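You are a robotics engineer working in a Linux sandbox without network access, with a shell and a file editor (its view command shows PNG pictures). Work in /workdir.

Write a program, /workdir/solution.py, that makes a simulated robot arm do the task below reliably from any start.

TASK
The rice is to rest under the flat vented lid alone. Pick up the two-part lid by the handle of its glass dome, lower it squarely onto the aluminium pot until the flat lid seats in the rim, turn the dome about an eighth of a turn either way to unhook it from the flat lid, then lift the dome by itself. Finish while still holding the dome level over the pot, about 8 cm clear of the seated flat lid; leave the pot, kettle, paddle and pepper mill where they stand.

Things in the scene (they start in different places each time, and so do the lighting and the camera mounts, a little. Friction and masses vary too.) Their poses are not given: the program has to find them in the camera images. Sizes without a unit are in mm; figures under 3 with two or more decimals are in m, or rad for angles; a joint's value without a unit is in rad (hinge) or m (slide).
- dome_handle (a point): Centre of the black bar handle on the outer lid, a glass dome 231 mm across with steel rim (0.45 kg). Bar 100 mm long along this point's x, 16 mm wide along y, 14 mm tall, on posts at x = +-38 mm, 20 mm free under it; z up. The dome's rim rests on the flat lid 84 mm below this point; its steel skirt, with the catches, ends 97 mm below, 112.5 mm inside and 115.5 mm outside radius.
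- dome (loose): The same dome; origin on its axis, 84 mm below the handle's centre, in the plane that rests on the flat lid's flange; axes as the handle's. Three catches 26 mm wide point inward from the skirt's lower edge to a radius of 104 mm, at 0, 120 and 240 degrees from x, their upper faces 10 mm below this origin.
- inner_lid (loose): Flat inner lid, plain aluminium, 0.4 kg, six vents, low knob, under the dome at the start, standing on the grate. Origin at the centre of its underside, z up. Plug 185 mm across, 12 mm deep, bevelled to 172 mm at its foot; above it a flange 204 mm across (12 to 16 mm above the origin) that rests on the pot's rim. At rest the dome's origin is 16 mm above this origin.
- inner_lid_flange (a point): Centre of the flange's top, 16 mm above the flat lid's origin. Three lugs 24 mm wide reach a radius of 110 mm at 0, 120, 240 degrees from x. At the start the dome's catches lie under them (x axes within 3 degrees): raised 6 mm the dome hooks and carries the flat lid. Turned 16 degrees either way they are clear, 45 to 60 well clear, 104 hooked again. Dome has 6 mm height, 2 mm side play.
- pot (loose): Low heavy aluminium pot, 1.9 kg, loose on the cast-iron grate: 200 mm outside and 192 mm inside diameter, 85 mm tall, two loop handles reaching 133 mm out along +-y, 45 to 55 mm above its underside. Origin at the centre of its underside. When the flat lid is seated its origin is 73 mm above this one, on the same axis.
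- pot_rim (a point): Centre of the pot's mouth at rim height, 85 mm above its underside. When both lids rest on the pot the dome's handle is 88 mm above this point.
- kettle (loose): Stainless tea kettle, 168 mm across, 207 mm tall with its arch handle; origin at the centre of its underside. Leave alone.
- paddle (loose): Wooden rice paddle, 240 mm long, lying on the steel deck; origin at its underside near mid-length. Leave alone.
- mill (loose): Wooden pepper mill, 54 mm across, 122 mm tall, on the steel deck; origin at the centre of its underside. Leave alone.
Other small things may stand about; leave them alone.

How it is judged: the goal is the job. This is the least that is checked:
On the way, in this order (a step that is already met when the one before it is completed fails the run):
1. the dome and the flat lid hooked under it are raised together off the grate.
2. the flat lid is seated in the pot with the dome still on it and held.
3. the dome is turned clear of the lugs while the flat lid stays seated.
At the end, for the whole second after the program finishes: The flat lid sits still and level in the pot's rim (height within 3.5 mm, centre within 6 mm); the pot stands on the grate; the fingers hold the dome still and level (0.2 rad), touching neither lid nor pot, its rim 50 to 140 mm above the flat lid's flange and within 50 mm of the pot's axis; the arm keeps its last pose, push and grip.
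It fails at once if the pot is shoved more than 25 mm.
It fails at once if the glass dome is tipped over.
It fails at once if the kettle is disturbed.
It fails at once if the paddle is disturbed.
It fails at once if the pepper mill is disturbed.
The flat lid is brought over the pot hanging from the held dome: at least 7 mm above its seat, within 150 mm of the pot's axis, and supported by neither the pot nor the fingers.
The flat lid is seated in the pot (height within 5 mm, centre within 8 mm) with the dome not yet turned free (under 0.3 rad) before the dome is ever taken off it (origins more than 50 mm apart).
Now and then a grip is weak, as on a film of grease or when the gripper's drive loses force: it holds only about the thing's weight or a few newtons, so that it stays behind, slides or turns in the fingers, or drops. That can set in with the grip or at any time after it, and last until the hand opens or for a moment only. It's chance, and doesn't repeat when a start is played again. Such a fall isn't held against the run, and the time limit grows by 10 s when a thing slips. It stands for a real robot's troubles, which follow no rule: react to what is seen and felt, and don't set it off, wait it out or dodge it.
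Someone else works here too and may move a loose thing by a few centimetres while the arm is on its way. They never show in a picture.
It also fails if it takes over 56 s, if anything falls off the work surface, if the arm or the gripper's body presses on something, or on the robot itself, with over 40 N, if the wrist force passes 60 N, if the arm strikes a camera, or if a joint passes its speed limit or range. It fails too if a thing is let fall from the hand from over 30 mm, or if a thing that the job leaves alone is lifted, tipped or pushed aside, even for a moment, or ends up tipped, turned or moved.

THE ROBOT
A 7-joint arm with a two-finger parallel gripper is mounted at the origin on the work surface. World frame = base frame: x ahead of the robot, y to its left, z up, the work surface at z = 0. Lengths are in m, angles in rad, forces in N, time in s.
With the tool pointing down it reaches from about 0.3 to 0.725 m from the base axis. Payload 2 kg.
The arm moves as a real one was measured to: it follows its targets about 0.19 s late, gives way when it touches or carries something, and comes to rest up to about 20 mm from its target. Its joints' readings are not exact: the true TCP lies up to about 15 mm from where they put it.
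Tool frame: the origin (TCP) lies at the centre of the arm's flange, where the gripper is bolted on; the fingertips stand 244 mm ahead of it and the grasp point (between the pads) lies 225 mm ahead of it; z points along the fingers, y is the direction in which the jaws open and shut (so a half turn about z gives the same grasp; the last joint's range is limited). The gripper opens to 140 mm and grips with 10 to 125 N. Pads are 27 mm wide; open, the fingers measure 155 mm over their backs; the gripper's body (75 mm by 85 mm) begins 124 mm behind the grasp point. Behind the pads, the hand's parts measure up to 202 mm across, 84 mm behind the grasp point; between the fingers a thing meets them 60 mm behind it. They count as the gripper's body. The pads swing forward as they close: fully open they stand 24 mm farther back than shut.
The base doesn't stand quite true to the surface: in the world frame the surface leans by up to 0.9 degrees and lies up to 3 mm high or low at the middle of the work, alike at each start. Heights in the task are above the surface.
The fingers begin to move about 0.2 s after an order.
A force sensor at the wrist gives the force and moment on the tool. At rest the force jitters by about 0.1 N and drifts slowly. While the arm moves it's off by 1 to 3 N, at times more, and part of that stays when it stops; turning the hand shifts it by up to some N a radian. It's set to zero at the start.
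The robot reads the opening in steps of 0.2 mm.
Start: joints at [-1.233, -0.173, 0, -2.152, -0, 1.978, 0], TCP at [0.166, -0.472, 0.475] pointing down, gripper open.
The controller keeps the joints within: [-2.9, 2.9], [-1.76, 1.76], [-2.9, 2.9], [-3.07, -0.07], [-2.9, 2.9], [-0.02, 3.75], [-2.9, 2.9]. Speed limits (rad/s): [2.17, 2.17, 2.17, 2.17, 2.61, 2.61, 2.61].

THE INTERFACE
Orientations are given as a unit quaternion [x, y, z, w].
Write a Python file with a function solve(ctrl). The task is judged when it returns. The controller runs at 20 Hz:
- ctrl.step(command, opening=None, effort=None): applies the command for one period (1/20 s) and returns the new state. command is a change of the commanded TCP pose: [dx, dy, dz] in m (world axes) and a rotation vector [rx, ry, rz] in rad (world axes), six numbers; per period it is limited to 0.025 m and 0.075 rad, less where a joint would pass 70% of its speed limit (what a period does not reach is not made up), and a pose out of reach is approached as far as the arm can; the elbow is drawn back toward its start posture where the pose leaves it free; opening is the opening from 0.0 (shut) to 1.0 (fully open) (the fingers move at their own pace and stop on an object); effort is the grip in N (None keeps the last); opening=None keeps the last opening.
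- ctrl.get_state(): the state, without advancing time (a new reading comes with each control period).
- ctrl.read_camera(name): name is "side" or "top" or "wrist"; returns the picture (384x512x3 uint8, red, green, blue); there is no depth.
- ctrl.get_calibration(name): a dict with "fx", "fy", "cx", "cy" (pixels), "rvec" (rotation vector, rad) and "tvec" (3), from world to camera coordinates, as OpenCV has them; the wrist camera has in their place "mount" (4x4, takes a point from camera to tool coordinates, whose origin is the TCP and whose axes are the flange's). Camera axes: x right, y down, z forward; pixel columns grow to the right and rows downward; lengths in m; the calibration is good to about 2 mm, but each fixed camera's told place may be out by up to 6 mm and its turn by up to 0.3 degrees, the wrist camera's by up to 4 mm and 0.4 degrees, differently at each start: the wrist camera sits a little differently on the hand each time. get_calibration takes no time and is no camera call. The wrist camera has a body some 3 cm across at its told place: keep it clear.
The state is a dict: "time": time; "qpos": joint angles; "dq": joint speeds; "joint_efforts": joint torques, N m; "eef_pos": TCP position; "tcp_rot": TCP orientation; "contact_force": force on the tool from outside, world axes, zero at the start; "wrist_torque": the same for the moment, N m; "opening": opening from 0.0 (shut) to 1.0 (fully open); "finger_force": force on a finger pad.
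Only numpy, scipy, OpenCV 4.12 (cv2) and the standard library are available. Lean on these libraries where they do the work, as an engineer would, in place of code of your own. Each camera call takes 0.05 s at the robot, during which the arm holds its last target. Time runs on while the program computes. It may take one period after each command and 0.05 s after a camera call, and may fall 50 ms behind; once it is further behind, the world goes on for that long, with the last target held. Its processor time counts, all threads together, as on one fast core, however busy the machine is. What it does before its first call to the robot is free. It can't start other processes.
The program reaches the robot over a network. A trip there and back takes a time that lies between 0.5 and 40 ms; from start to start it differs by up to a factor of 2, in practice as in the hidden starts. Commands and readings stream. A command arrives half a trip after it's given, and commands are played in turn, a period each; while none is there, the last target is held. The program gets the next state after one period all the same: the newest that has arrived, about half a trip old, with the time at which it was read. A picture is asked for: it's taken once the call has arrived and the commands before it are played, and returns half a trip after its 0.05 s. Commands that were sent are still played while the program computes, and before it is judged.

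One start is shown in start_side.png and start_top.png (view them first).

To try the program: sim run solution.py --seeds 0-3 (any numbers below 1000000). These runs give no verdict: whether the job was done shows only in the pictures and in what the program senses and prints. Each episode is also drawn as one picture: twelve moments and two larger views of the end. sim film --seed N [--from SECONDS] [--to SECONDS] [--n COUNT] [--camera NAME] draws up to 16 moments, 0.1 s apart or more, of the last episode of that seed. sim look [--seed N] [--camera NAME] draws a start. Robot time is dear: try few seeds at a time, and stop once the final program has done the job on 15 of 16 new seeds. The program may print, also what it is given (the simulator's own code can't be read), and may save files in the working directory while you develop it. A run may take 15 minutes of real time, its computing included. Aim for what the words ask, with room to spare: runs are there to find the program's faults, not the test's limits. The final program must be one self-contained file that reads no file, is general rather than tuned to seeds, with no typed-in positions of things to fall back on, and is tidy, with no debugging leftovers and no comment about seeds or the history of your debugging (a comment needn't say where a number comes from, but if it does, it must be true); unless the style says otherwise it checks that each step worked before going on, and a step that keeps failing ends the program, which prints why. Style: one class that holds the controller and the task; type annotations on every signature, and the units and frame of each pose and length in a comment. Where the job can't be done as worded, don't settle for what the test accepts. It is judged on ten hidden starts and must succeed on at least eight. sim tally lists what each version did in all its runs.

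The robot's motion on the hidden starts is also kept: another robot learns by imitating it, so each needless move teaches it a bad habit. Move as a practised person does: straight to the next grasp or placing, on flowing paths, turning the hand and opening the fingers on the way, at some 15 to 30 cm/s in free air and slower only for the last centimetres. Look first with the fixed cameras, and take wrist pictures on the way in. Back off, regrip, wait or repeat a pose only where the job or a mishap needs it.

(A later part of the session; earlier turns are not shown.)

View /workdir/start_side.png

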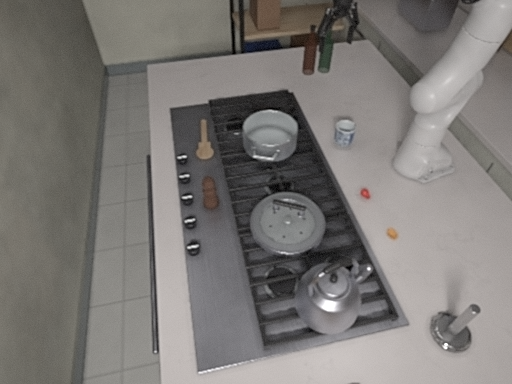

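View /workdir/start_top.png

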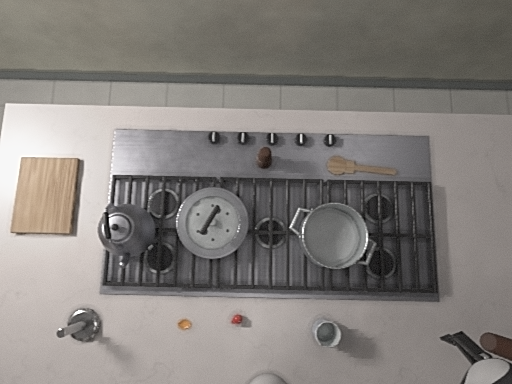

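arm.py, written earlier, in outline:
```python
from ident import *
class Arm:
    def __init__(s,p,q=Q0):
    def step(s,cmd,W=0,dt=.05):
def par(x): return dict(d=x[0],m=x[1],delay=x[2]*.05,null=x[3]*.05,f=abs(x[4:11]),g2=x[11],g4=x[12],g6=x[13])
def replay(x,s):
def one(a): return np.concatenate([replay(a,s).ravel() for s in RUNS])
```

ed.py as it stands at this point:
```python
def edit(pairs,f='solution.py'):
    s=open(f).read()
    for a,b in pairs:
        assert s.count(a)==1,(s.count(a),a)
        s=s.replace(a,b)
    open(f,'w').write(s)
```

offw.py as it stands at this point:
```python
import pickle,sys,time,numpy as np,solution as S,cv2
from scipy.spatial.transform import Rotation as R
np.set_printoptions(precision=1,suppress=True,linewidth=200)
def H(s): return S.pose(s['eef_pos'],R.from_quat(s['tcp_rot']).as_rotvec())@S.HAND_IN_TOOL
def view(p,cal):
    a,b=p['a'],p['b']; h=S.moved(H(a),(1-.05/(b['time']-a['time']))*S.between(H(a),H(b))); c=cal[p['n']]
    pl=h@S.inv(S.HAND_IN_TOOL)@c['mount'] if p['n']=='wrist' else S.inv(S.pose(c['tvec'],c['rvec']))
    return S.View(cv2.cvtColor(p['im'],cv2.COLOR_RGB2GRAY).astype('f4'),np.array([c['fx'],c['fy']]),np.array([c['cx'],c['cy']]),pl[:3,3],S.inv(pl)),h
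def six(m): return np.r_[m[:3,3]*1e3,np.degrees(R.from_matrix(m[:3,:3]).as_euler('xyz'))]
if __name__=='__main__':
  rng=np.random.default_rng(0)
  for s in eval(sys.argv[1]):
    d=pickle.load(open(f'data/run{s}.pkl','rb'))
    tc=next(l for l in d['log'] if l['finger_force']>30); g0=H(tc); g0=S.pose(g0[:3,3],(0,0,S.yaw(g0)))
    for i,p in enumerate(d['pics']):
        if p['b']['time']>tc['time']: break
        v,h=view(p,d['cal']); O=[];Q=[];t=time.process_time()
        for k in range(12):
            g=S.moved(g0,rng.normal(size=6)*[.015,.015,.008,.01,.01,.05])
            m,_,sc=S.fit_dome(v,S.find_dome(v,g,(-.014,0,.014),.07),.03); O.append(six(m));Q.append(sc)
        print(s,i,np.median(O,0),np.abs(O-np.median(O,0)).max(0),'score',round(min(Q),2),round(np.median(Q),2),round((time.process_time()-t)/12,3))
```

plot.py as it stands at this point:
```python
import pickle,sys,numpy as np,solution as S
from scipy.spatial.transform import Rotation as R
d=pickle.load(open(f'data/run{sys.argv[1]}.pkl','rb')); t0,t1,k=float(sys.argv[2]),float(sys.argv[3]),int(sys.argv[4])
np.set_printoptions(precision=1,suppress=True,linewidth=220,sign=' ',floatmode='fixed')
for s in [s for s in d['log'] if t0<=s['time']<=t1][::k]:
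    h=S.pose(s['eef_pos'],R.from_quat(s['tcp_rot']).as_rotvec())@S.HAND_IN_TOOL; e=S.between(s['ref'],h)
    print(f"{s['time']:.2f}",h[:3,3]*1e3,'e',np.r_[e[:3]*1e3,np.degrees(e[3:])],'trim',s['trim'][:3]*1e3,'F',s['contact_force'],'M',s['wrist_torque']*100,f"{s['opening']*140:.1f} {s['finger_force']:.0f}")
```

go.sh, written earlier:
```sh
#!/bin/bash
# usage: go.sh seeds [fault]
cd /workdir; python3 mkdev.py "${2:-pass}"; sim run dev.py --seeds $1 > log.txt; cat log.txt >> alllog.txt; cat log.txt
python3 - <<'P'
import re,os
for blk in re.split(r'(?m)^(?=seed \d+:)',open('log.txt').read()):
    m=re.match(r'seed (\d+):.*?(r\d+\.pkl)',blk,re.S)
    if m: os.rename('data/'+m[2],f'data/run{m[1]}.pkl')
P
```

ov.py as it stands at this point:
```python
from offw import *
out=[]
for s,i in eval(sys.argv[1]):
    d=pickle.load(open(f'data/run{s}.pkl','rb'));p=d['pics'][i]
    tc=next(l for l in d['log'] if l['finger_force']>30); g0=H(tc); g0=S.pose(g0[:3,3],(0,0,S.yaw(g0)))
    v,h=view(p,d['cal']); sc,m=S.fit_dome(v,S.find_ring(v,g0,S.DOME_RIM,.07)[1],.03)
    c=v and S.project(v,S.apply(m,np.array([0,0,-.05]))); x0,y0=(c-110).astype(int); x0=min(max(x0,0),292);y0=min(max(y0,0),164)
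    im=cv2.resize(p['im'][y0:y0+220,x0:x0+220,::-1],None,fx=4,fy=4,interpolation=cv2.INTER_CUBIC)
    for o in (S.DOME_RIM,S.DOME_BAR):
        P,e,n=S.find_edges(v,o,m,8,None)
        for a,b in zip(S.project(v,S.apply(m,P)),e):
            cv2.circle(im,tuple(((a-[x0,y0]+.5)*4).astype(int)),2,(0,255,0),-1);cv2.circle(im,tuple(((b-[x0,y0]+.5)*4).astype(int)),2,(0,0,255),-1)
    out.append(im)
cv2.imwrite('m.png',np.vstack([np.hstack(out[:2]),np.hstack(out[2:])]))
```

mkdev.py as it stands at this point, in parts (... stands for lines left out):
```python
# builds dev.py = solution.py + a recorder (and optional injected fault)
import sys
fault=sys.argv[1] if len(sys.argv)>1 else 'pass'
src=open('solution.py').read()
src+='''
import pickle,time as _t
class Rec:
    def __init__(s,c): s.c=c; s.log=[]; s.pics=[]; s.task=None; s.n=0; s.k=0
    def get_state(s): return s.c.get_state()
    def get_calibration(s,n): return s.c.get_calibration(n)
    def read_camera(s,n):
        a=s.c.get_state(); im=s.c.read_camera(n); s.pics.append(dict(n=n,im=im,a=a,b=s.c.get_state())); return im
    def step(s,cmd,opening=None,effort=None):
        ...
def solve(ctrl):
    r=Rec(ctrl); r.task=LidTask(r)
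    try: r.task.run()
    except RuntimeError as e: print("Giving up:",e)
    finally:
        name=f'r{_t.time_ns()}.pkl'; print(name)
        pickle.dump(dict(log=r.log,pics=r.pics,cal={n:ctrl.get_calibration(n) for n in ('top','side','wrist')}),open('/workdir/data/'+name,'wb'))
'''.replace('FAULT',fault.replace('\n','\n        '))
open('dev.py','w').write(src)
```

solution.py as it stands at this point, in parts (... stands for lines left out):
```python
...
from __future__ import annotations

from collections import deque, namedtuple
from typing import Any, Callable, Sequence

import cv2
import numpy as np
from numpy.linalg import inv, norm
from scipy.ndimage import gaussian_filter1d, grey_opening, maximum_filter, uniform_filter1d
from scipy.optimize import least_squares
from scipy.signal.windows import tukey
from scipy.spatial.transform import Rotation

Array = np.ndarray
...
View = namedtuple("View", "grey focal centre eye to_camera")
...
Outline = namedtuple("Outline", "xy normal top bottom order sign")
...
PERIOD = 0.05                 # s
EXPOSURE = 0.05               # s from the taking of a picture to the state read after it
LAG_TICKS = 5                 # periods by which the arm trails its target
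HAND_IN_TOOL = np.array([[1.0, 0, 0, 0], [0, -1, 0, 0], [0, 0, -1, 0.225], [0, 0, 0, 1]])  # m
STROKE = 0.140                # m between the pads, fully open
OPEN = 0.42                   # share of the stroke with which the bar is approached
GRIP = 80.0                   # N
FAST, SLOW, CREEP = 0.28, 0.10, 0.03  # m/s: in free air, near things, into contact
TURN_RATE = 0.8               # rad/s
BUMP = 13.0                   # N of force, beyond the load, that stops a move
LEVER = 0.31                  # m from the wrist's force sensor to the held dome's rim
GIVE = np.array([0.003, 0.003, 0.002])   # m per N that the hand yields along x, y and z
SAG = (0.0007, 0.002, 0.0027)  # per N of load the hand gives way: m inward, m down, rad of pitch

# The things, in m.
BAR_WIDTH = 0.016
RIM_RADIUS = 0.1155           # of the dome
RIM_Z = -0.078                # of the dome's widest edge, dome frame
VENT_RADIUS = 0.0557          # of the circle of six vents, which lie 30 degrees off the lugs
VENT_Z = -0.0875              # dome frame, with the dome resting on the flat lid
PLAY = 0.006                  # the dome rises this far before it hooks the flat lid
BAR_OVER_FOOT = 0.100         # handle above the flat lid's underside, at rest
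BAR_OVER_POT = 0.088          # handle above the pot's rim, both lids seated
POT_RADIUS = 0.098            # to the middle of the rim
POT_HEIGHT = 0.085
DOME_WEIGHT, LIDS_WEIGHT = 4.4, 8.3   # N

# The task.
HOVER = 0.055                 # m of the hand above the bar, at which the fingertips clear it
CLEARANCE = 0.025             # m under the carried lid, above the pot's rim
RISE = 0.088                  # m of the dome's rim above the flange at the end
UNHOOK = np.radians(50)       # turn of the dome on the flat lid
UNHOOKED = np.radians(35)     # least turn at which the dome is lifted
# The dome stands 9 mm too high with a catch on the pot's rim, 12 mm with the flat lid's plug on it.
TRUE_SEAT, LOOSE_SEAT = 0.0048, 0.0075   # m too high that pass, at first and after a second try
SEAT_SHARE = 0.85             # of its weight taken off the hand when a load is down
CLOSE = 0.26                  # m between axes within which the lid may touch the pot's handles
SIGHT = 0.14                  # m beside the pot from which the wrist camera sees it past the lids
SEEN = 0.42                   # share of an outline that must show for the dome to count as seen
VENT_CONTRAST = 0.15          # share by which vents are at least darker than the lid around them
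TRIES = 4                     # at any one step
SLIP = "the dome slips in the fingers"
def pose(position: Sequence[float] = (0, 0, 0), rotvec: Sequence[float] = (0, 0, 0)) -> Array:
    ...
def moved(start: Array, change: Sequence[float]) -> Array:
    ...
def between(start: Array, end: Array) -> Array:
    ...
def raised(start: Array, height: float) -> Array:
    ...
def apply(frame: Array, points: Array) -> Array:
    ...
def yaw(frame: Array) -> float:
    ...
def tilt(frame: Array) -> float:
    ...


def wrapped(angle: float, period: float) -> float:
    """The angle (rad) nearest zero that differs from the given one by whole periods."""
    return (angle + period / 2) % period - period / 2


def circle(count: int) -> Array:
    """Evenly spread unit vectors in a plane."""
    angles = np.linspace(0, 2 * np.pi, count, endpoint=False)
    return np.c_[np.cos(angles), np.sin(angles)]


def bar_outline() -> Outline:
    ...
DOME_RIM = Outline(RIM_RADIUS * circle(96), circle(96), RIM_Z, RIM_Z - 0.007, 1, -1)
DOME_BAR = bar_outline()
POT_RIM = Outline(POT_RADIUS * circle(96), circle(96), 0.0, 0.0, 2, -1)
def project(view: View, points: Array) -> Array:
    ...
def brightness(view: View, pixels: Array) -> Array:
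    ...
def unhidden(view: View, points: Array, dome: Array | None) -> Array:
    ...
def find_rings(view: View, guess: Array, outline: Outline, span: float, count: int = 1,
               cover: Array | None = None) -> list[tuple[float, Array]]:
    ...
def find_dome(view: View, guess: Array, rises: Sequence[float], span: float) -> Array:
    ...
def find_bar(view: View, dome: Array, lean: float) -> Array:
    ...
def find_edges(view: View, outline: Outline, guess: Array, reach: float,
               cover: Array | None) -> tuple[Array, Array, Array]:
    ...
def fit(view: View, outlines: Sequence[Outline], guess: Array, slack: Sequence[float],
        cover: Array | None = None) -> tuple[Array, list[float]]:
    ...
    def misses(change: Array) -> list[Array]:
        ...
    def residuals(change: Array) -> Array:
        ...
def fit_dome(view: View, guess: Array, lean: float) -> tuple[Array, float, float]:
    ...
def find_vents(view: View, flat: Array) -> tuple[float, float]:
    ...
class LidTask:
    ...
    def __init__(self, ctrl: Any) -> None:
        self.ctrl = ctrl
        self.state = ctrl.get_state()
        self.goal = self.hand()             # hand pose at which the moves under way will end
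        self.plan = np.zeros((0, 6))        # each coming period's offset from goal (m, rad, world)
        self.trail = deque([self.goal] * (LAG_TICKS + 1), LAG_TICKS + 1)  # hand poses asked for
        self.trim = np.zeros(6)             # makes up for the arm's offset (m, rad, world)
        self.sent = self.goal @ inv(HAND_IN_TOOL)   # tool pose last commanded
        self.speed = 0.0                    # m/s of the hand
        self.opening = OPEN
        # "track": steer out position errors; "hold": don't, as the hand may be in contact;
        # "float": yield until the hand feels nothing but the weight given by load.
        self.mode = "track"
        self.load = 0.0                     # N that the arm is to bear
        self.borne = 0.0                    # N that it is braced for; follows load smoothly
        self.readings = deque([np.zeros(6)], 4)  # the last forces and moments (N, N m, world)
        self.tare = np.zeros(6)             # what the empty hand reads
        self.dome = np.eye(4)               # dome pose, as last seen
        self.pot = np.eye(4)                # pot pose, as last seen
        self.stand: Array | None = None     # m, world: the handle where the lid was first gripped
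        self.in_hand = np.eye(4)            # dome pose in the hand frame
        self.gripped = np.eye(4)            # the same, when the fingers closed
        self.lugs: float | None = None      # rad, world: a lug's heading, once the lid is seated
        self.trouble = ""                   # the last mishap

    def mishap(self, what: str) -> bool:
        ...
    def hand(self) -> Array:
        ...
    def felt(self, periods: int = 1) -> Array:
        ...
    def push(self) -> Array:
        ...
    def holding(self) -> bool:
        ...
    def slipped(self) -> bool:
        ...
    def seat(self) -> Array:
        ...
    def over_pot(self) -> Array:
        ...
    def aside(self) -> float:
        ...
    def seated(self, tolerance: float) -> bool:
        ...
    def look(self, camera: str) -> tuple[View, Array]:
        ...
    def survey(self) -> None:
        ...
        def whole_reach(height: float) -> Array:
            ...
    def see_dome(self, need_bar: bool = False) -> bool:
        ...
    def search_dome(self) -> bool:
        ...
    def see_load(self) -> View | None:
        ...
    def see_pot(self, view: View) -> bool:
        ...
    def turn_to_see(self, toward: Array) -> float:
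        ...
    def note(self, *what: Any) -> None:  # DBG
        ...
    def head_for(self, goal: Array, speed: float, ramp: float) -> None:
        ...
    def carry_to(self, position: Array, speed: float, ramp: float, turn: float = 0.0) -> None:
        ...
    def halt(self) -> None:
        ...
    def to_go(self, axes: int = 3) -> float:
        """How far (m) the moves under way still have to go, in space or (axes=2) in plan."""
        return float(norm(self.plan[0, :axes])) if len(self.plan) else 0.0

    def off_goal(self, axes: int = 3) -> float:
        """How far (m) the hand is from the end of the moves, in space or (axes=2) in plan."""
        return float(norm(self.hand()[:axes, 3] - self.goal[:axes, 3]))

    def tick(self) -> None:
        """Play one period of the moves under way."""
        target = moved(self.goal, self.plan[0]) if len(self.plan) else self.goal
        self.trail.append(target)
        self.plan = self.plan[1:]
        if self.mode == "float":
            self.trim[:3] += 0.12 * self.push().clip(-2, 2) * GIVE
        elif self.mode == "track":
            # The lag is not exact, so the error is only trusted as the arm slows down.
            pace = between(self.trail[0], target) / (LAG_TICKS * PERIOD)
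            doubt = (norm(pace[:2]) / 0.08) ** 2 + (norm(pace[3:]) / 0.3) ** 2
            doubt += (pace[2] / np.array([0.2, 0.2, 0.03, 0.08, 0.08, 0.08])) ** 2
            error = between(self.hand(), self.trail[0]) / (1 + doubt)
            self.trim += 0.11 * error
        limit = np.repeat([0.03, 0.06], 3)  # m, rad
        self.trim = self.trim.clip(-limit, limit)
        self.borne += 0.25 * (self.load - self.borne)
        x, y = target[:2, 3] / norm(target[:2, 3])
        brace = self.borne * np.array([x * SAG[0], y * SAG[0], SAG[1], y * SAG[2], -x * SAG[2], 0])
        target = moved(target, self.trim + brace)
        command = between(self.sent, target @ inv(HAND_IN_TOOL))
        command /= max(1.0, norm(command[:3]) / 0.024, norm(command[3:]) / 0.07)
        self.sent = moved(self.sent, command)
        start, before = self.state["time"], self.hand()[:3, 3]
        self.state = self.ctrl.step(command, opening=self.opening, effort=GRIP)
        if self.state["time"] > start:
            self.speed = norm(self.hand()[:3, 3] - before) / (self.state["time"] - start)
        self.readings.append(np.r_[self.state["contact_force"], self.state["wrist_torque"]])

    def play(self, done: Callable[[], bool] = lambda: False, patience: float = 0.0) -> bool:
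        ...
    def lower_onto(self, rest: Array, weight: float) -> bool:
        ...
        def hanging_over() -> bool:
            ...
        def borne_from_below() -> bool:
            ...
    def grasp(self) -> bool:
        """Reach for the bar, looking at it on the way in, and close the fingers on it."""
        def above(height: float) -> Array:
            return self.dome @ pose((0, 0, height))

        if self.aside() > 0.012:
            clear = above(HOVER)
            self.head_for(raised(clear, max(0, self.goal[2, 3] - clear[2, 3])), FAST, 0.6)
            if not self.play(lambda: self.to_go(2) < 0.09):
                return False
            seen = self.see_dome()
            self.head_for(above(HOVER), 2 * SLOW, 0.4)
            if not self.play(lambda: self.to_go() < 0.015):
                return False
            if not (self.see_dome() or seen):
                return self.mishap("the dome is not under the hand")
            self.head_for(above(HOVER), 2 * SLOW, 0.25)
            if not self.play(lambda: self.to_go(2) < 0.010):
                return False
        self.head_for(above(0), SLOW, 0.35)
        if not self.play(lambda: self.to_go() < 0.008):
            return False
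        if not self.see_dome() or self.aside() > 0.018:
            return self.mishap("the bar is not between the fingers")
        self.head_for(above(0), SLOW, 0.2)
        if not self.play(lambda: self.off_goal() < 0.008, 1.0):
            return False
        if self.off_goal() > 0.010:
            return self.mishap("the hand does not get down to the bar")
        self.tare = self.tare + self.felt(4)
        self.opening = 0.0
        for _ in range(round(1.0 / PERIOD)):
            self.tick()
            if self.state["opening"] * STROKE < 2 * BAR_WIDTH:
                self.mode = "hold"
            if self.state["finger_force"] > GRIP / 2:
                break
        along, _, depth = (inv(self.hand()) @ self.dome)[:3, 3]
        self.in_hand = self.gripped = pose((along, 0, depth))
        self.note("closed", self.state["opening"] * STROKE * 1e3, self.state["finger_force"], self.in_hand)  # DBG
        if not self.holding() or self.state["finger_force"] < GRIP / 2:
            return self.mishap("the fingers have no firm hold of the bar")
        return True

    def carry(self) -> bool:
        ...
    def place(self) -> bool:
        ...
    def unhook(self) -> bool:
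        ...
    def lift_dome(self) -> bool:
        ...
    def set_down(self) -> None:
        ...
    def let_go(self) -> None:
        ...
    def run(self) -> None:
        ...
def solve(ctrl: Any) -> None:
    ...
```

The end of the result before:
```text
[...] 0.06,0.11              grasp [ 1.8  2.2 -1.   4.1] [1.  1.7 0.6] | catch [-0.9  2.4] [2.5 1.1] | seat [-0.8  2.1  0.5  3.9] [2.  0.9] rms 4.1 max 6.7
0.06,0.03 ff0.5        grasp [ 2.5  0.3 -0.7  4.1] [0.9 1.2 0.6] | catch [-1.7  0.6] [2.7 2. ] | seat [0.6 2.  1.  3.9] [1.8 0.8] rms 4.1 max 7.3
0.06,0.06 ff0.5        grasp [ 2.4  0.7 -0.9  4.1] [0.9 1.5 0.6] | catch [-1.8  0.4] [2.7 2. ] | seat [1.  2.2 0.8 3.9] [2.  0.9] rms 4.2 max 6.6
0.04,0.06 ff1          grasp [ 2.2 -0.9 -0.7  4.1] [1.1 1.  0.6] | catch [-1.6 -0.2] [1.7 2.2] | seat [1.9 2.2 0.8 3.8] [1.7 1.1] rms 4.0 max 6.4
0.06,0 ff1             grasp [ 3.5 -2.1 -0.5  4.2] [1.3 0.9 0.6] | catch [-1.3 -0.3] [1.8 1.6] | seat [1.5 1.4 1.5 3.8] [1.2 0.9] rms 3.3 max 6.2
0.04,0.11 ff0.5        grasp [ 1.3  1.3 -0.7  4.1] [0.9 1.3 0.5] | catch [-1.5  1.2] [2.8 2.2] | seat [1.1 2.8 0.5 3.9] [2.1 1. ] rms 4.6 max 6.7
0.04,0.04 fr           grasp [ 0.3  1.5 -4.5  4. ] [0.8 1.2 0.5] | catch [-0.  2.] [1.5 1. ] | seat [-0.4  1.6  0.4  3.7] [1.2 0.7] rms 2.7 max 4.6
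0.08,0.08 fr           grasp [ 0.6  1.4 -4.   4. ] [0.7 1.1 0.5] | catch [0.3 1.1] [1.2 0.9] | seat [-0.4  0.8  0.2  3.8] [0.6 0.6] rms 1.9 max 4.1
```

```bash
cd /workdir; cat > t7.py <<'E'
import arm
from arm import *
X=np.load('armx.npy')
for s,t in ((7,8.8),(10,8.15),(5,9.2),(4,7.8)):
    RUNS[s]=[l for l in pickle.load(open(f'data/run{s}.pkl','rb'))['log'] if l['time']<t]
    r=replay(X,s); print(s); print(r[-40::4].T[[0,1,2,4]])
E
python3 t7.py
```

```text
7
[[-1.65 -2.35 -1.92 -1.65 -1.93 -2.25 -2.04 -0.78 -0.63  0.44]
 [ 1.77  1.63 -1.58 -0.33 -1.5  -0.21  0.01 -0.11  0.02  0.87]
 [ 2.2   0.39  1.35  2.53  3.2   0.32 -0.4   0.43  0.24  1.32]
 [ 0.19  0.15 -0.36 -0.8  -0.97  0.13  0.16 -0.75 -0.79 -1.02]]
10
[[-0.84 -0.79 -0.8  -0.72 -0.42 -0.07  0.98  0.96  0.05 -1.11]
 [ 0.24 -1.45  2.37  1.68  0.55  0.52  0.13  1.44  1.69  1.2 ]
 [ 1.41  1.5   0.64 -0.7  -0.16  0.82  1.24  1.57  1.21  1.72]
 [-0.81 -0.94 -0.81 -0.62 -0.87 -0.49 -0.67 -0.73 -0.21  0.3 ]]
5
[[-3.   -1.53 -2.12 -0.84 -0.17  0.5   0.31  0.45  0.84  1.4 ]
 [-4.39 -4.39 -6.16 -1.27  1.31  2.2   2.46  2.68  3.61  4.57]
 [-0.55  0.39  2.18  1.93 -1.02 -0.44 -0.12 -0.16  0.3   1.06]
 [-0.04 -0.3  -0.89 -1.13 -0.47 -1.13 -1.37 -1.45 -1.69 -1.96]]
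4
[[-1.17 -1.48 -0.68 -0.03  0.26  1.15  0.73  0.4   0.5  -1.33]
 [ 2.81  4.09  4.    3.06  2.18  1.17  2.71  3.88  3.31  1.99]
 [ 0.83  0.04 -0.84 -0.81  0.53  0.77  0.74  0.78  1.25  1.76]
 [-0.59 -0.29 -0.22 -0.84 -0.64 -0.55 -0.25 -0.21 -0.24  0.38]]
```

```bash
cd /workdir; python3 - <<'E'
from ed import edit
edit([
("SAG = (0.0007, 0.002, 0.0027)  # per N of load the hand gives way: m inward, m down, rad of pitch\n",
"""# Each link's offset (m), length (m) and twist (quarter turns), as modified Denavit-Hartenberg rows.
LINKS = ((0, 0.333, 0), (0, 0, -1), (0, 0.316, 1), (0.0825, 0, 1), (-0.0825, 0.384, -1),
         (0, 0, 1), (0.088, 0, 1))
# A model of how the arm gives way, which matches its recorded moves to about 2 mm.
JOINT_SPRINGS = np.diag([40.0, 30, 50, 25, 35, 25, 10])      # N m/rad
FLANGE_SPRINGS = np.diag([400.0, 400, 400, 15, 15, 15])      # N/m and N m/rad
FRICTION = np.array([0, 0.85, 0, 0.85, 0.85, 0.7, 0.45])     # N m made up for, by joint
REVERSAL = 0.007              # rad of a joint's travel over which its friction builds up
"""),
("def circle(count",'''def jacobian(joints: Array, point: Array) -> Array:
    """How a point of the hand (m, world) moves and turns (m and rad, world axes) per joint rad."""
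    frame, columns = np.eye(4), []
    for (offset, length, twist), angle in zip(LINKS, joints):
        frame = (frame @ pose((offset, 0, 0), (twist * np.pi / 2, 0, 0))
                 @ pose((0, 0, length), (0, 0, angle)))
        columns.append(np.r_[np.cross(frame[:3, 2], point - frame[:3, 3]), frame[:3, 2]])
    return np.array(columns).T


def circle(count'''),
("""        self.borne += 0.25 * (self.load - self.borne)
        x, y = target[:2, 3] / norm(target[:2, 3])
        brace = self.borne * np.array([x * SAG[0], y * SAG[0], SAG[1], y * SAG[2], -x * SAG[2], 0])
        target = moved(target, self.trim + brace)
""","""        target = moved(target, self.trim + self.brace())
"""),
("    def tick(self)",'''    def brace(self) -> Array:
        """The lead (m and rad, world axes) that makes up for the load and the joints' friction."""
        at_hand = jacobian(self.state["qpos"], self.hand()[:3, 3])
        at_flange = jacobian(self.state["qpos"], self.state["eef_pos"])
        travel = pinv(at_hand) @ between(self.trail[-2], self.trail[-1])
        self.rubbing = (self.rubbing + travel / REVERSAL).clip(-1, 1)
        self.borne += 0.25 * (self.load - self.borne)
        springs = JOINT_SPRINGS + at_flange.T @ FLANGE_SPRINGS @ at_flange
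        return at_hand @ inv(springs) @ (self.rubbing * FRICTION + self.borne * at_hand[2])

    def tick(self)'''),
("import inv, norm","import inv, norm, pinv"),
("        self.readings = ","        self.rubbing = np.zeros(7)          # share of each joint's friction to make up for, signed\n        self.readings = "),
("0.11 * error","0.08 * error"),
("self.head_for(above(0), SLOW, 0.35)","self.head_for(above(GRIP_HEIGHT), SLOW, 0.35)"),
("self.head_for(above(0), SLOW, 0.2)","self.head_for(above(GRIP_HEIGHT), SLOW, 0.2)"),
("CLEARANCE =","GRIP_HEIGHT = 0.003           # m of the hand above the bar's centre, to keep off the glass\nCLEARANCE ="),
])
s=open('mkdev.py').read()
s=s.replace("    try: r.task.run()","""    if SIDE:
        r.read_camera('side'); n0=r.task.note
        def note(*w):
            n0(*w)
            if w[0] in ('seat','end'): r.read_camera('side')
        r.task.note=note
    try: r.task.run()""").replace("import pickle,time as _t","import pickle,time as _t\nSIDE=%s").replace("'''.replace('FAULT'","'''.replace('%s',str('SIDE' in os.environ)).replace('FAULT'").replace("import sys","import sys,os")
open('mkdev.py','w').write(s)
E
SIDE=1 ./go.sh 10-13 | grep -v "survey\|drawn"
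```

```text
seed 10: ran (17.73 s, 0.12 s of it while the program computed)
  peaks (forces smoothed over 0.04 s; joint_speed as a share of its limit): {'wrist_N': 9.32, 'joint_speed': 0.39}
  printed:
    2.27 dome [ 518.7 -218.1  133.7   -0.1    0.1   24.2] 0.7 0.0
    2.81 dome [ 519.5 -214.2  135.1   -1.     0.5   22.7] 0.79 0.91
    3.59 dome [ 519.9 -211.2  135.8   -1.2    0.1   22.8] 0.71 0.91
    4.19 closed 13.22 79.01 [-2.3  0.   1.3  0.   0.   0. ]
    4.88 in hand [-1.3 -2.8  1.8 -0.  -0.3  0.1] [0.68, 0.62] [0.33, 0.0]
    6.32 in hand [-0.6 -2.9  1.1  0.  -0.2  0.1] [0.64, 0.53] [0.32, -0.0]
    6.32 pot [570.1 141.7 119.2  -0.    0.   -0. ] 0.48
    7.02 hanging [-0.8, 1.89, -7.2, 0.36, -0.08, -0.02] [564.  144.  248.8  -0.3  -0.4 -14.6]
    8.41 in hand [-1.1 -2.9  0.6  0.2 -0.3  0.1] [0.61, 0.5] [0.34, -0.02]
    8.41 seat [573.2 142.6 208.7  -0.1  -0.8 -15.8] [3.16, 0.92, -0.16] [-1.83, 1.13, 2.63, 0.21, 0.45, 0.0]
    8.41 turned 0.73
    10.18 in hand [-1.5 -2.8  1.1  0.  -0.9  0.1] [0.6, 0.66] [0.33, 0.21]
    10.18 turned 48.38
    11.72 in hand [-3.9 -2.4 -0.3 -0.1 -1.4  1. ] [0.29, 0.47] [0.01, 0.17]
    11.72 in hand [-1.6 -2.9 -3.7  0.   5.8  0.2] [0.7, 0.56] [0.02, 0.28]
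    11.7 s: the dome slips in the fingers.
    12.52 hanging [-0.19, 0.16, -4.05, -0.17, -0.02, -0.0] [574.7 149.5 254.1   1.2   2.4  33.6]
    14.41 dome [566.4 145.2 210.6  -1.   -0.8  33.4] 0.66 0.88
    14.49 dome [566.5 145.2 210.5  -1.   -0.8  33.4] 0.64 0.91
    14.94 closed 12.54 80.81 [ 5.4  0.  -4.8  0.   0.   0. ]
    14.94 turned 49.74
    16.33 in hand [ 5.4 -2.9 -5.3 -0.3  3.4  0.1] [0.68, 0.56] [0.02, -0.45]
    16.33 end [569.4 142.5 299.4  -0.6   3.5  33.2] [0.11, -0.37, -3.72, 0.18, -0.23, -0.01] 0.31 0.02
    The flat lid is in the pot and the dome is held over it.
    r1799225379470746423.pkl
seed 11: ran (12.28 s, 0.12 s of it while the program computed)
  peaks (forces smoothed over 0.04 s; joint_speed as a share of its limit): {'wrist_N': 9.41, 'joint_speed': 0.29}
  printed:
    1.85 dome [ 484.  -158.   135.7    0.9    0.   -25.6] 0.68 0.53
    2.38 dome [ 486.  -155.1  136.5    0.6   -0.2  -26.3] 0.73 0.53
    3.12 dome [ 484.3 -154.   135.2   -0.3   -0.8  -25.5] 0.71 0.94
    3.72 closed 13.22 78.98 [-2.1  0.   0.9  0.   0.   0. ]
    4.40 in hand [-1.5  1.6  3.2  0.1 -0.3  0. ] [0.51, 0.75] [0.35, -0.02]
    5.63 in hand [-1.5  1.7  2.5  0.3 -1.3  0.1] [0.67, 0.72] [0.39, -0.03]
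    5.63 pot [489.  170.  121.5   0.   -0.2  -0. ] 0.35
    6.43 hanging [-0.03, 1.84, -7.19, 0.36, -0.17, -0.0] [484.3 172.2 247.9   0.1  -0.6 -25.1]
    7.71 in hand [-1.1  1.5  2.8  0.3 -1.2  0.1] [0.58, 0.59] [0.31, -0.03]
    7.71 seat [491.4 170.  211.5  -0.   -0.2 -25.4] [2.35, 0.07, 3.26] [-2.65, -0.54, 2.64, -0.3, 0.44, 0.03]
    7.71 turned 1.31
    9.47 in hand [-1.6  1.5  2.8  0.4 -1.  -0. ] [0.6, 0.72] [0.35, 0.21]
    9.47 turned 48.02
    10.90 in hand [-1.6  1.5  2.8  0.4 -0.9 -0.1] [0.62, 0.72] [0.01, 0.19]
    10.90 end [492.1 172.7 305.4   0.2  -0.1  23.2] [0.45, 0.63, -3.52, 0.01, -0.14, -0.01] 0.34 0.14
    The flat lid is in the pot and the dome is held over it.
    r1799225362069681743.pkl
seed 12: ran (13.91 s, 0.13 s of it while the program computed)
  peaks (forces smoothed over 0.04 s; joint_speed as a share of its limit): {'wrist_N': 9.43, 'joint_speed': 0.39}
  printed:
    2.99 dome [495.4 197.2 138.8  -0.9  -0.8 -29.9] 0.76 0.91
    3.48 dome [495.1 198.7 139.3  -0.2  -1.1 -30.3] 0.81 0.78
    4.22 dome [494.5 201.  140.7  -0.1  -1.1 -29.9] 0.67 0.97
    4.83 closed 12.54 80.67 [-0.4  0.   0.5  0.   0.   0. ]
    5.53 in hand [-0.3 -0.5  1.   0.  -0.2  0.1] [0.62, 0.59] [0.45, 0.04]
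    7.03 in hand [-0.1 -0.6 -0.3 -0.  -0.6 -0. ] [0.61, 0.59] [0.48, 0.04]
    7.03 pot [ 498.8 -204.6  131.5   -0.3   -0.4    0. ] 0.33
    7.83 hanging [0.55, -2.61, -6.83, -0.67, -0.05, 0.01] [ 496.2 -208.1  252.    -0.5   -0.3    9.6]
    9.27 in hand [-0.1 -0.2  0.3 -1.1 -0.3 -0.1] [0.71, 0.62] [0.42, 0.04]
    9.27 seat [ 501.1 -204.4  214.3   -1.3   -0.2   10. ] [2.33, 0.2, 0.64] [-1.17, 0.56, 3.93, -0.31, 0.62, -0.06]
    9.27 turned -2.24
    11.00 in hand [-0.4 -0.5  0.7 -0.2 -0.7  0. ] [0.73, 0.66] [0.44, -0.2]
    11.00 turned -48.96
    12.50 in hand [-0.5 -0.5  1.1 -0.2 -0.5 -0. ] [0.66, 0.66] [0.15, -0.17]
    12.50 end [ 495.  -207.4  313.9    0.4   -0.   -37.9] [-0.07, -0.17, -3.11, -0.13, -0.01, 0.01] 0.41 0.08
    The flat lid is in the pot and the dome is held over it.
    r1799225360805471859.pkl
seed 13: ran (13.65 s, 0.12 s of it while the program computed)
  peaks (forces smoothed over 0.04 s; joint_speed as a share of its limit): {'wrist_N': 10.28, 'joint_speed': 0.37}
  printed:
    3.05 dome [560.3 192.3 138.4  -0.2  -1.  -37.8] 0.83 0.94
    3.53 dome [559.2 194.  138.7   0.1  -1.1 -38. ] 0.86 0.69
    4.27 dome [558.3 195.5 139.8   0.4  -1.  -37.6] 0.67 1.0
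    4.87 closed 12.77 79.68 [-2.6  0.   1.6  0.   0.   0. ]
    5.55 in hand [-2.5  2.4  1.8  0.3  0.1  0.5] [0.72, 0.59] [0.33, 0.03]
    6.88 in hand [-1.2  2.2  0.5  0.5  0.4  0.3] [0.79, 0.53] [0.36, 0.04]
    6.88 pot [ 473.7 -149.6  127.1    0.1   -0.2   -0. ] 0.54
    7.68 hanging [-0.41, -2.85, -7.86, -0.61, 0.11, 0.03] [ 474.  -153.7  251.     0.1   -0.1   -3.8]
    9.12 in hand [-2.5  2.1  1.6  0.4  0.5 -0.1] [0.65, 0.59] [0.36, 0.04]
    9.12 seat [ 473.8 -151.3  213.1   -0.6   -0.4   -3.5] [0.18, -1.73, 0.28] [0.47, -0.12, 4.38, 0.1, 0.79, 0.02]
    9.12 turned -2.3
    10.82 in hand [-2.5  2.1  1.6  0.5 -0.3 -0.2] [0.65, 0.56] [0.34, -0.21]
    10.82 turned -48.27
    12.26 in hand [-2.5  2.1  1.2  0.6 -0.4 -0.2] [0.69, 0.5] [0.02, 0.07]
    12.26 end [ 473.3 -147.3  308.     0.5   -0.1  -52. ] [0.07, 0.14, -4.14, -0.08, -0.06, -0.01] 0.35 0.02
    The flat lid is in the pot and the dome is held over it.
    r1799225362072071307.pkl
4 run
```

```bash
cd /workdir; cat > side.py <<'E'
from offw import *
out=[]
for s in eval(sys.argv[1]):
    d=pickle.load(open(f'data/run{s}.pkl','rb')); P=[p for p in d['pics'] if p['n']=='side']
    v0,_=view(P[0],d['cal']); v1,h1=view(P[1],d['cal']); v2,_=view(P[-1],d['cal'])
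    g=S.pose((*h1[:2,3],.12)); _,g=S.find_rings(v0,g,S.POT_RIM,.04)[0]
    pot,q=S.fit(v0,(S.POT_RIM,),g,(.01,.01,0,0,0,0))
    g=S.pose(pot[:3,3]+(0,0,.088),(0,0,S.yaw(h1))); dome,q2=S.fit(v1,(S.DOME_RIM,),g,(.01,.01,0,0,0,0))
    # shift of the pot's near wall and foot between start and end
    c=S.project(v0,pot[:3,3]+(0,.09,-.06)).astype(int); a=v0.grey[c[1]-8:c[1]+16,c[0]-34:c[0]+34]; b=v2.grey[c[1]-14:c[1]+22,c[0]-40:c[0]+40]
    print(s,'dome-pot',(dome[:2,3]-pot[:2,3])*1e3,np.round(q+q2,2))
    c=S.project(v0,pot[:3,3]).astype(int)
    out.append(np.hstack([cv2.resize(p['im'][c[1]-60:c[1]+55,c[0]-55:c[0]+55,::-1],None,fx=4,fy=4,interpolation=cv2.INTER_CUBIC) for p in (P[0],P[1],P[-1])]+[cv2.resize(cv2.absdiff(P[0]['im'],P[-1]['im'])[c[1]-60:c[1]+55,c[0]-55:c[0]+55]*2,None,fx=4,fy=4)]))
cv2.imwrite('m.png',np.vstack(out))
E
python3 side.py 'range(10,14)'; python3 plot.py 13 6.8 12.3 2
```

View /workdir/m.png

```text
10 dome-pot [ 4.  -7.8] [0.5 0.6]
11 dome-pot [ 1.  -4.5] [0.6 0.7]
12 dome-pot [-1.2 -6. ] [0.6 0.6]
13 dome-pot [-2.3 -6.6] [0.5 0.5]
6.80 [517.7  -2.3 253.2] e [18.7 56.7 -0.9  0.5  0.4 -6.3] trim [-1.6  0.2  3.2] F [ 1.5 -0.9 -8.7] M [-18.3 -10.9   0.7] 12.8 79
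7.03 [502.6 -54.5 253.3] e [10.0 30.8 -0.8  1.1  0.2 -4.1] trim [-1.7  0.2  3.3] F [ 0.5 -5.3 -8.9] M [-95.8   6.9   4.7] 12.8 79
7.13 [499.1 -64.8 253.2] e [12.7 44.9 -1.1  1.1  0.2 -5.1] trim [-1.8  0.2  3.3] F [ 0.6  0.5 -8.8] M [13.9 -8.5 -0.9] 12.8 79
7.23 [495.7 -78.6 252.9] e [14.8 51.4 -1.8  0.7  0.2 -4.5] trim [-1.8  0.1  3.3] F [ 1.0  2.3 -8.7] M [ 31.3 -16.1   3.1] 12.8 79
7.33 [490.9 -99.3 252.6] e [13.8 44.4 -2.2  0.4  0.2 -3.4] trim [-1.9 -0.1  3.3] F [ 1.1 -0.3 -8.9] M [  7.9 -12.7   2.8] 12.8 79
7.43 [ 485.1 -122.8  252.7] e [ 9.9 27.6 -0.3  0.3  0.1 -2.2] trim [-2.1 -0.6  3.4] F [ 0.2 -2.0 -8.5] M [-33.1  -4.2   3.4] 12.8 79
7.53 [ 479.5 -142.5  252.8] e [ 4.7  9.4  4.8  0.2  0.0 -1.3] trim [-2.5 -0.9  3.6] F [ 0.1 -3.5 -7.8] M [-62.3   7.4   2.7] 12.8 79
7.63 [ 475.8 -153.8  251.9] e [ 1.1 -1.8 10.2  0.1 -0.0 -0.7] trim [-2.6 -0.5  3.6] F [-0.2 -3.3 -7.9] M [-61.9  13.3   2.6] 12.8 79
7.73 [ 474.7 -156.5  248.5] e [-0.1 -4.6 12.2  0.1 -0.1 -0.3] trim [-2.6  0.2  3.6] F [ 1.1 -1.8 -8.3] M [-36.2   1.4   2.9] 12.8 79
7.83 [ 474.1 -155.2  243.2] e [-0.6 -3.3 11.5  0.1 -0.2 -0.1] trim [-2.5  0.7  3.5] F [ 0.8 -0.7 -8.6] M [-12.3  -4.4   1.8] 12.8 79
7.93 [ 473.2 -153.2  237.5] e [-1.5 -1.3  8.8  0.1 -0.1  0.1] trim [-2.3  1.0  3.5] F [ 0.8 -0.8 -8.6] M [-7.6  1.9  1.6] 12.8 79
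8.03 [ 472.6 -151.3  232.3] e [-2.1  0.6  6.5  0.1 -0.0  0.3] trim [-2.0  1.0  3.4] F [ 0.7 -0.7 -8.9] M [-4.7  3.3  1.4] 12.8 79
8.13 [ 472.6 -150.1  228.2] e [-2.1  1.8  5.2  0.0  0.0  0.5] trim [-1.7  0.7  3.4] F [ 0.8 -0.7 -8.7] M [-2.6  0.8  3.8] 12.8 79
8.23 [ 473.0 -149.8  224.9] e [-1.7  2.1  4.8 -0.0  0.0  0.5] trim [-1.4  0.4  3.5] F [ 0.8 -0.6 -8.9] M [-4.6 -3.0  2.4] 12.8 79
8.33 [ 473.5 -150.2  222.2] e [-1.2  1.7  5.0 -0.1  0.0  0.5] trim [-1.2  0.1  3.6] F [ 0.9 -0.3 -8.9] M [-4.6 -3.5  2.7] 12.8 79
8.43 [ 473.8 -150.9  219.7] e [-0.9  1.0  5.3 -0.2  0.0  0.4] trim [-1.0 -0.1  3.6] F [ 1.3 -0.7 -8.5] M [-6.1 -3.6  1.9] 12.8 79
8.53 [ 474.1 -151.7  217.4] e [-0.6  0.3  5.9 -0.2 -0.0  0.4] trim [-0.9 -0.1  3.6] F [ 1.2 -0.8 -6.4] M [-5.0 16.0  1.3] 12.8 80
8.63 [ 475.0 -152.4  217.1] e [ 0.3 -0.5  8.4 -0.3 -0.2  0.3] trim [-0.9 -0.1  3.6] F [ 1.1 -0.9 -5.4] M [-2.5 14.3  4.2] 12.8 80
8.73 [ 475.4 -152.9  216.6] e [ 0.6 -1.0 10.8 -0.4 -0.3  0.3] trim [-0.9 -0.1  3.6] F [ 0.9 -1.0 -4.3] M [-3.4  8.1  3.6] 12.8 80
8.83 [ 476.1 -153.4  215.3] e [ 1.4 -1.5 12.3 -0.4 -0.4  0.3] trim [-0.9 -0.1  3.6] F [ 0.7 -1.0 -3.9] M [-6.6 -1.5  3.2] 12.8 80
8.93 [ 476.1 -153.6  212.4] e [ 1.4 -1.7 12.3 -0.5 -0.5  0.3] trim [-0.9 -0.1  3.6] F [ 0.7 -0.7 -1.7] M [-7.3 23.1  1.0] 12.8 80
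9.03 [ 476.3 -153.6  211.5] e [ 1.6 -1.7 11.9 -0.5 -0.5  0.3] trim [-1.7 -0.0  4.1] F [ 0.9 -0.7  3.1] M [  8.3  78.4   2.1] 12.8 81
9.29 [ 476.2 -153.6  211.5] e [ 1.5 -1.7  5.7 -0.6 -0.4  0.6] trim [-3.0  0.2  5.0] F [ 1.5 -0.6  3.2] M [  6.4  53.4   0.0] 12.8 81
9.39 [ 476.2 -153.6  211.5] e [ 1.6 -1.7  2.0 -0.6 -0.4  2.0] trim [-4.1  0.4  6.0] F [ 1.6 -0.7  2.6] M [14.2 35.1 -0.3] 12.8 81
9.49 [ 475.4 -153.7  212.3] e [ 0.9 -1.7  2.8 -0.6 -0.2  4.5] trim [-4.6  0.5  7.0] F [ 1.1 -0.8 -2.2] M [-9.3  3.9  6.3] 12.8 80
9.59 [ 473.7 -154.1  212.1] e [-0.6 -2.0  2.5 -0.5  0.1  7.1] trim [-4.7  0.3  7.2] F [ 0.7 -0.7 -3.5] M [-4.9  6.8  5.3] 12.8 80
9.69 [ 472.8 -154.4  211.9] e [-1.2 -2.2  2.4 -0.5  0.2  9.1] trim [-4.5  0.3  7.4] F [ 1.8 -1.2 -2.9] M [  0.6 -24.2   8.2] 12.8 80
9.79 [ 472.8 -154.5  212.0] e [-1.0 -2.2  2.5 -0.6  0.2 10.0] trim [-4.0  0.3  7.7] F [ 1.3 -0.6 -2.6] M [  3.2 -14.5   5.7] 12.8 80
9.89 [ 472.5 -154.5  212.0] e [-1.1 -2.1  2.4 -0.6  0.2 10.4] trim [-3.8  0.4  8.0] F [ 1.2 -0.8 -3.0] M [ 6.0 -3.2  3.7] 12.8 80
9.99 [ 472.4 -154.6  212.1] e [-1.0 -2.1  2.5 -0.6  0.2 10.5] trim [-3.4  0.6  8.2] F [ 1.1 -0.7 -3.3] M [  5.8 -23.6   5.5] 12.8 80
10.09 [ 472.4 -154.7  212.2] e [-0.7 -2.1  2.7 -0.7  0.2 10.6] trim [-2.9  0.8  8.3] F [ 1.3 -0.3 -3.5] M [ 15.9 -20.9   4.1] 12.8 80
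10.19 [ 472.3 -154.7  212.3] e [-0.6 -2.0  2.8 -0.7  0.2 10.6] trim [-2.6  1.1  8.3] F [ 0.7 -0.1 -3.7] M [ 12.7 -14.0   2.7] 12.8 80
10.29 [ 471.9 -154.6  212.4] e [-0.7 -1.8  2.9 -0.7  0.3 10.6] trim [-2.3  1.4  8.4] F [ 1.0 -0.1 -3.4] M [ 14.9 -27.3   4.6] 12.8 80
10.39 [ 472.1 -154.6  212.7] e [-0.3 -1.7  3.1 -0.8  0.2 10.2] trim [-1.7  1.7  8.5] F [ 0.9 -0.7 -3.5] M [ 11.3 -21.4   2.6] 12.8 80
10.49 [ 472.0 -154.5  212.8] e [-0.3 -1.6  3.2 -0.8  0.2  8.6] trim [-1.3  2.0  8.6] F [ 1.0 -0.6 -3.3] M [ 15.4 -19.1   0.8] 12.8 80
10.59 [ 471.7 -154.3  212.9] e [-0.5 -1.3  3.3 -0.9  0.2  6.1] trim [-1.0  2.3  8.7] F [ 0.7 -0.8 -3.3] M [ 14.9 -10.5   0.6] 12.8 80
10.69 [ 471.7 -154.1  213.1] e [-0.5 -1.2  3.5 -0.9  0.2  3.5] trim [-0.5  2.7  8.6] F [ 1.1 -0.3 -4.0] M [  8.2 -22.6  -1.2] 12.8 80
10.88 [ 472.0 -153.7  213.2] e [-0.3 -0.7  3.5 -0.9  0.1  1.1] trim [-0.4  2.9  8.0] F [ 1.0  0.0 -4.2] M [ 10.4 -19.4  -1.3] 12.8 80
10.97 [ 472.0 -153.5  213.2] e [-0.2 -0.5  1.7 -1.0  0.1  0.8] trim [-0.4  3.0  7.5] F [ 1.0  0.3 -4.3] M [ 11.8 -19.0  -0.4] 12.8 80
11.07 [ 472.0 -153.6  213.3] e [-0.2 -0.6 -3.3 -1.0  0.1  0.5] trim [-0.4  3.1  7.3] F [ 0.8  0.3 -4.8] M [  5.6 -22.1  -0.8] 12.8 80
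11.18 [ 472.0 -153.6  214.3] e [ -0.1  -0.5 -11.4  -0.9   0.1   0.4] trim [-0.3  3.1  7.2] F [ 1.0 -0.2 -5.3] M [  2.8 -23.8  -0.5] 12.8 80
11.28 [ 472.2 -153.4  217.6] e [  0.1  -0.2 -20.5  -0.8   0.1   0.2] trim [-0.3  3.2  7.2] F [ 0.9  0.0 -5.8] M [ -3.9 -25.6  -0.8] 12.8 80
11.38 [ 471.7 -152.9  223.1] e [ -0.3   0.5 -28.7  -0.6   0.3  -0.1] trim [-0.3  3.2  7.2] F [ 1.1 -1.1 -7.6] M [  4.5 -11.6  -1.7] 12.8 80
11.47 [ 471.5 -152.2  232.0] e [ -0.4   1.4 -33.7  -0.3   0.4  -0.3] trim [-0.2  3.1  7.3] F [ 0.4 -0.5 -7.3] M [  1.3 -12.2   1.2] 12.8 80
11.57 [ 471.4 -151.3  244.6] e [ -0.4   2.3 -34.5  -0.1   0.5  -0.5] trim [-0.2  2.9  7.3] F [ 0.6 -0.3 -7.2] M [ 9.2 -1.9 -1.3] 12.8 80
11.68 [ 471.5 -150.1  259.2] e [ -0.3   3.6 -30.7   0.1   0.5  -0.6] trim [-0.1  2.6  7.4] F [-0.2 -0.7 -6.0] M [ -8.8 -11.5   0.3] 12.8 80
11.78 [ 472.9 -150.0  275.7] e [  1.1   3.8 -21.3   0.1   0.1  -0.7] trim [-0.2  2.1  7.4] F [ 0.5  0.3 -4.3] M [ -7.4 -14.2  -0.4] 12.8 80
11.88 [ 473.8 -149.8  290.6] e [ 2.0  4.1 -9.8  0.1 -0.2 -0.7] trim [-0.4  1.5  7.4] F [ 0.7 -0.0 -3.9] M [ -4.4 -11.1  -0.7] 12.8 80
11.97 [ 473.9 -149.8  300.9] e [ 2.2  4.1 -0.2  0.2 -0.4 -0.6] trim [-0.6  1.2  7.3] F [ 0.5 -0.5 -4.1] M [-4.3 -7.6 -0.3] 12.8 80
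12.07 [ 473.8 -150.1  305.9] e [ 2.1  3.8  4.8  0.2 -0.5 -0.5] trim [-0.6  1.2  7.3] F [ 0.3 -0.4 -4.1] M [-6.5 -6.2 -0.2] 12.8 80
12.18 [ 473.4 -150.5  306.8] e [ 1.7  3.4  5.8  0.2 -0.4 -0.4] trim [-0.6  1.2  7.3] F [ 0.4 -0.2 -4.6] M [-8.8 -8.4 -0.7] 12.8 80
```

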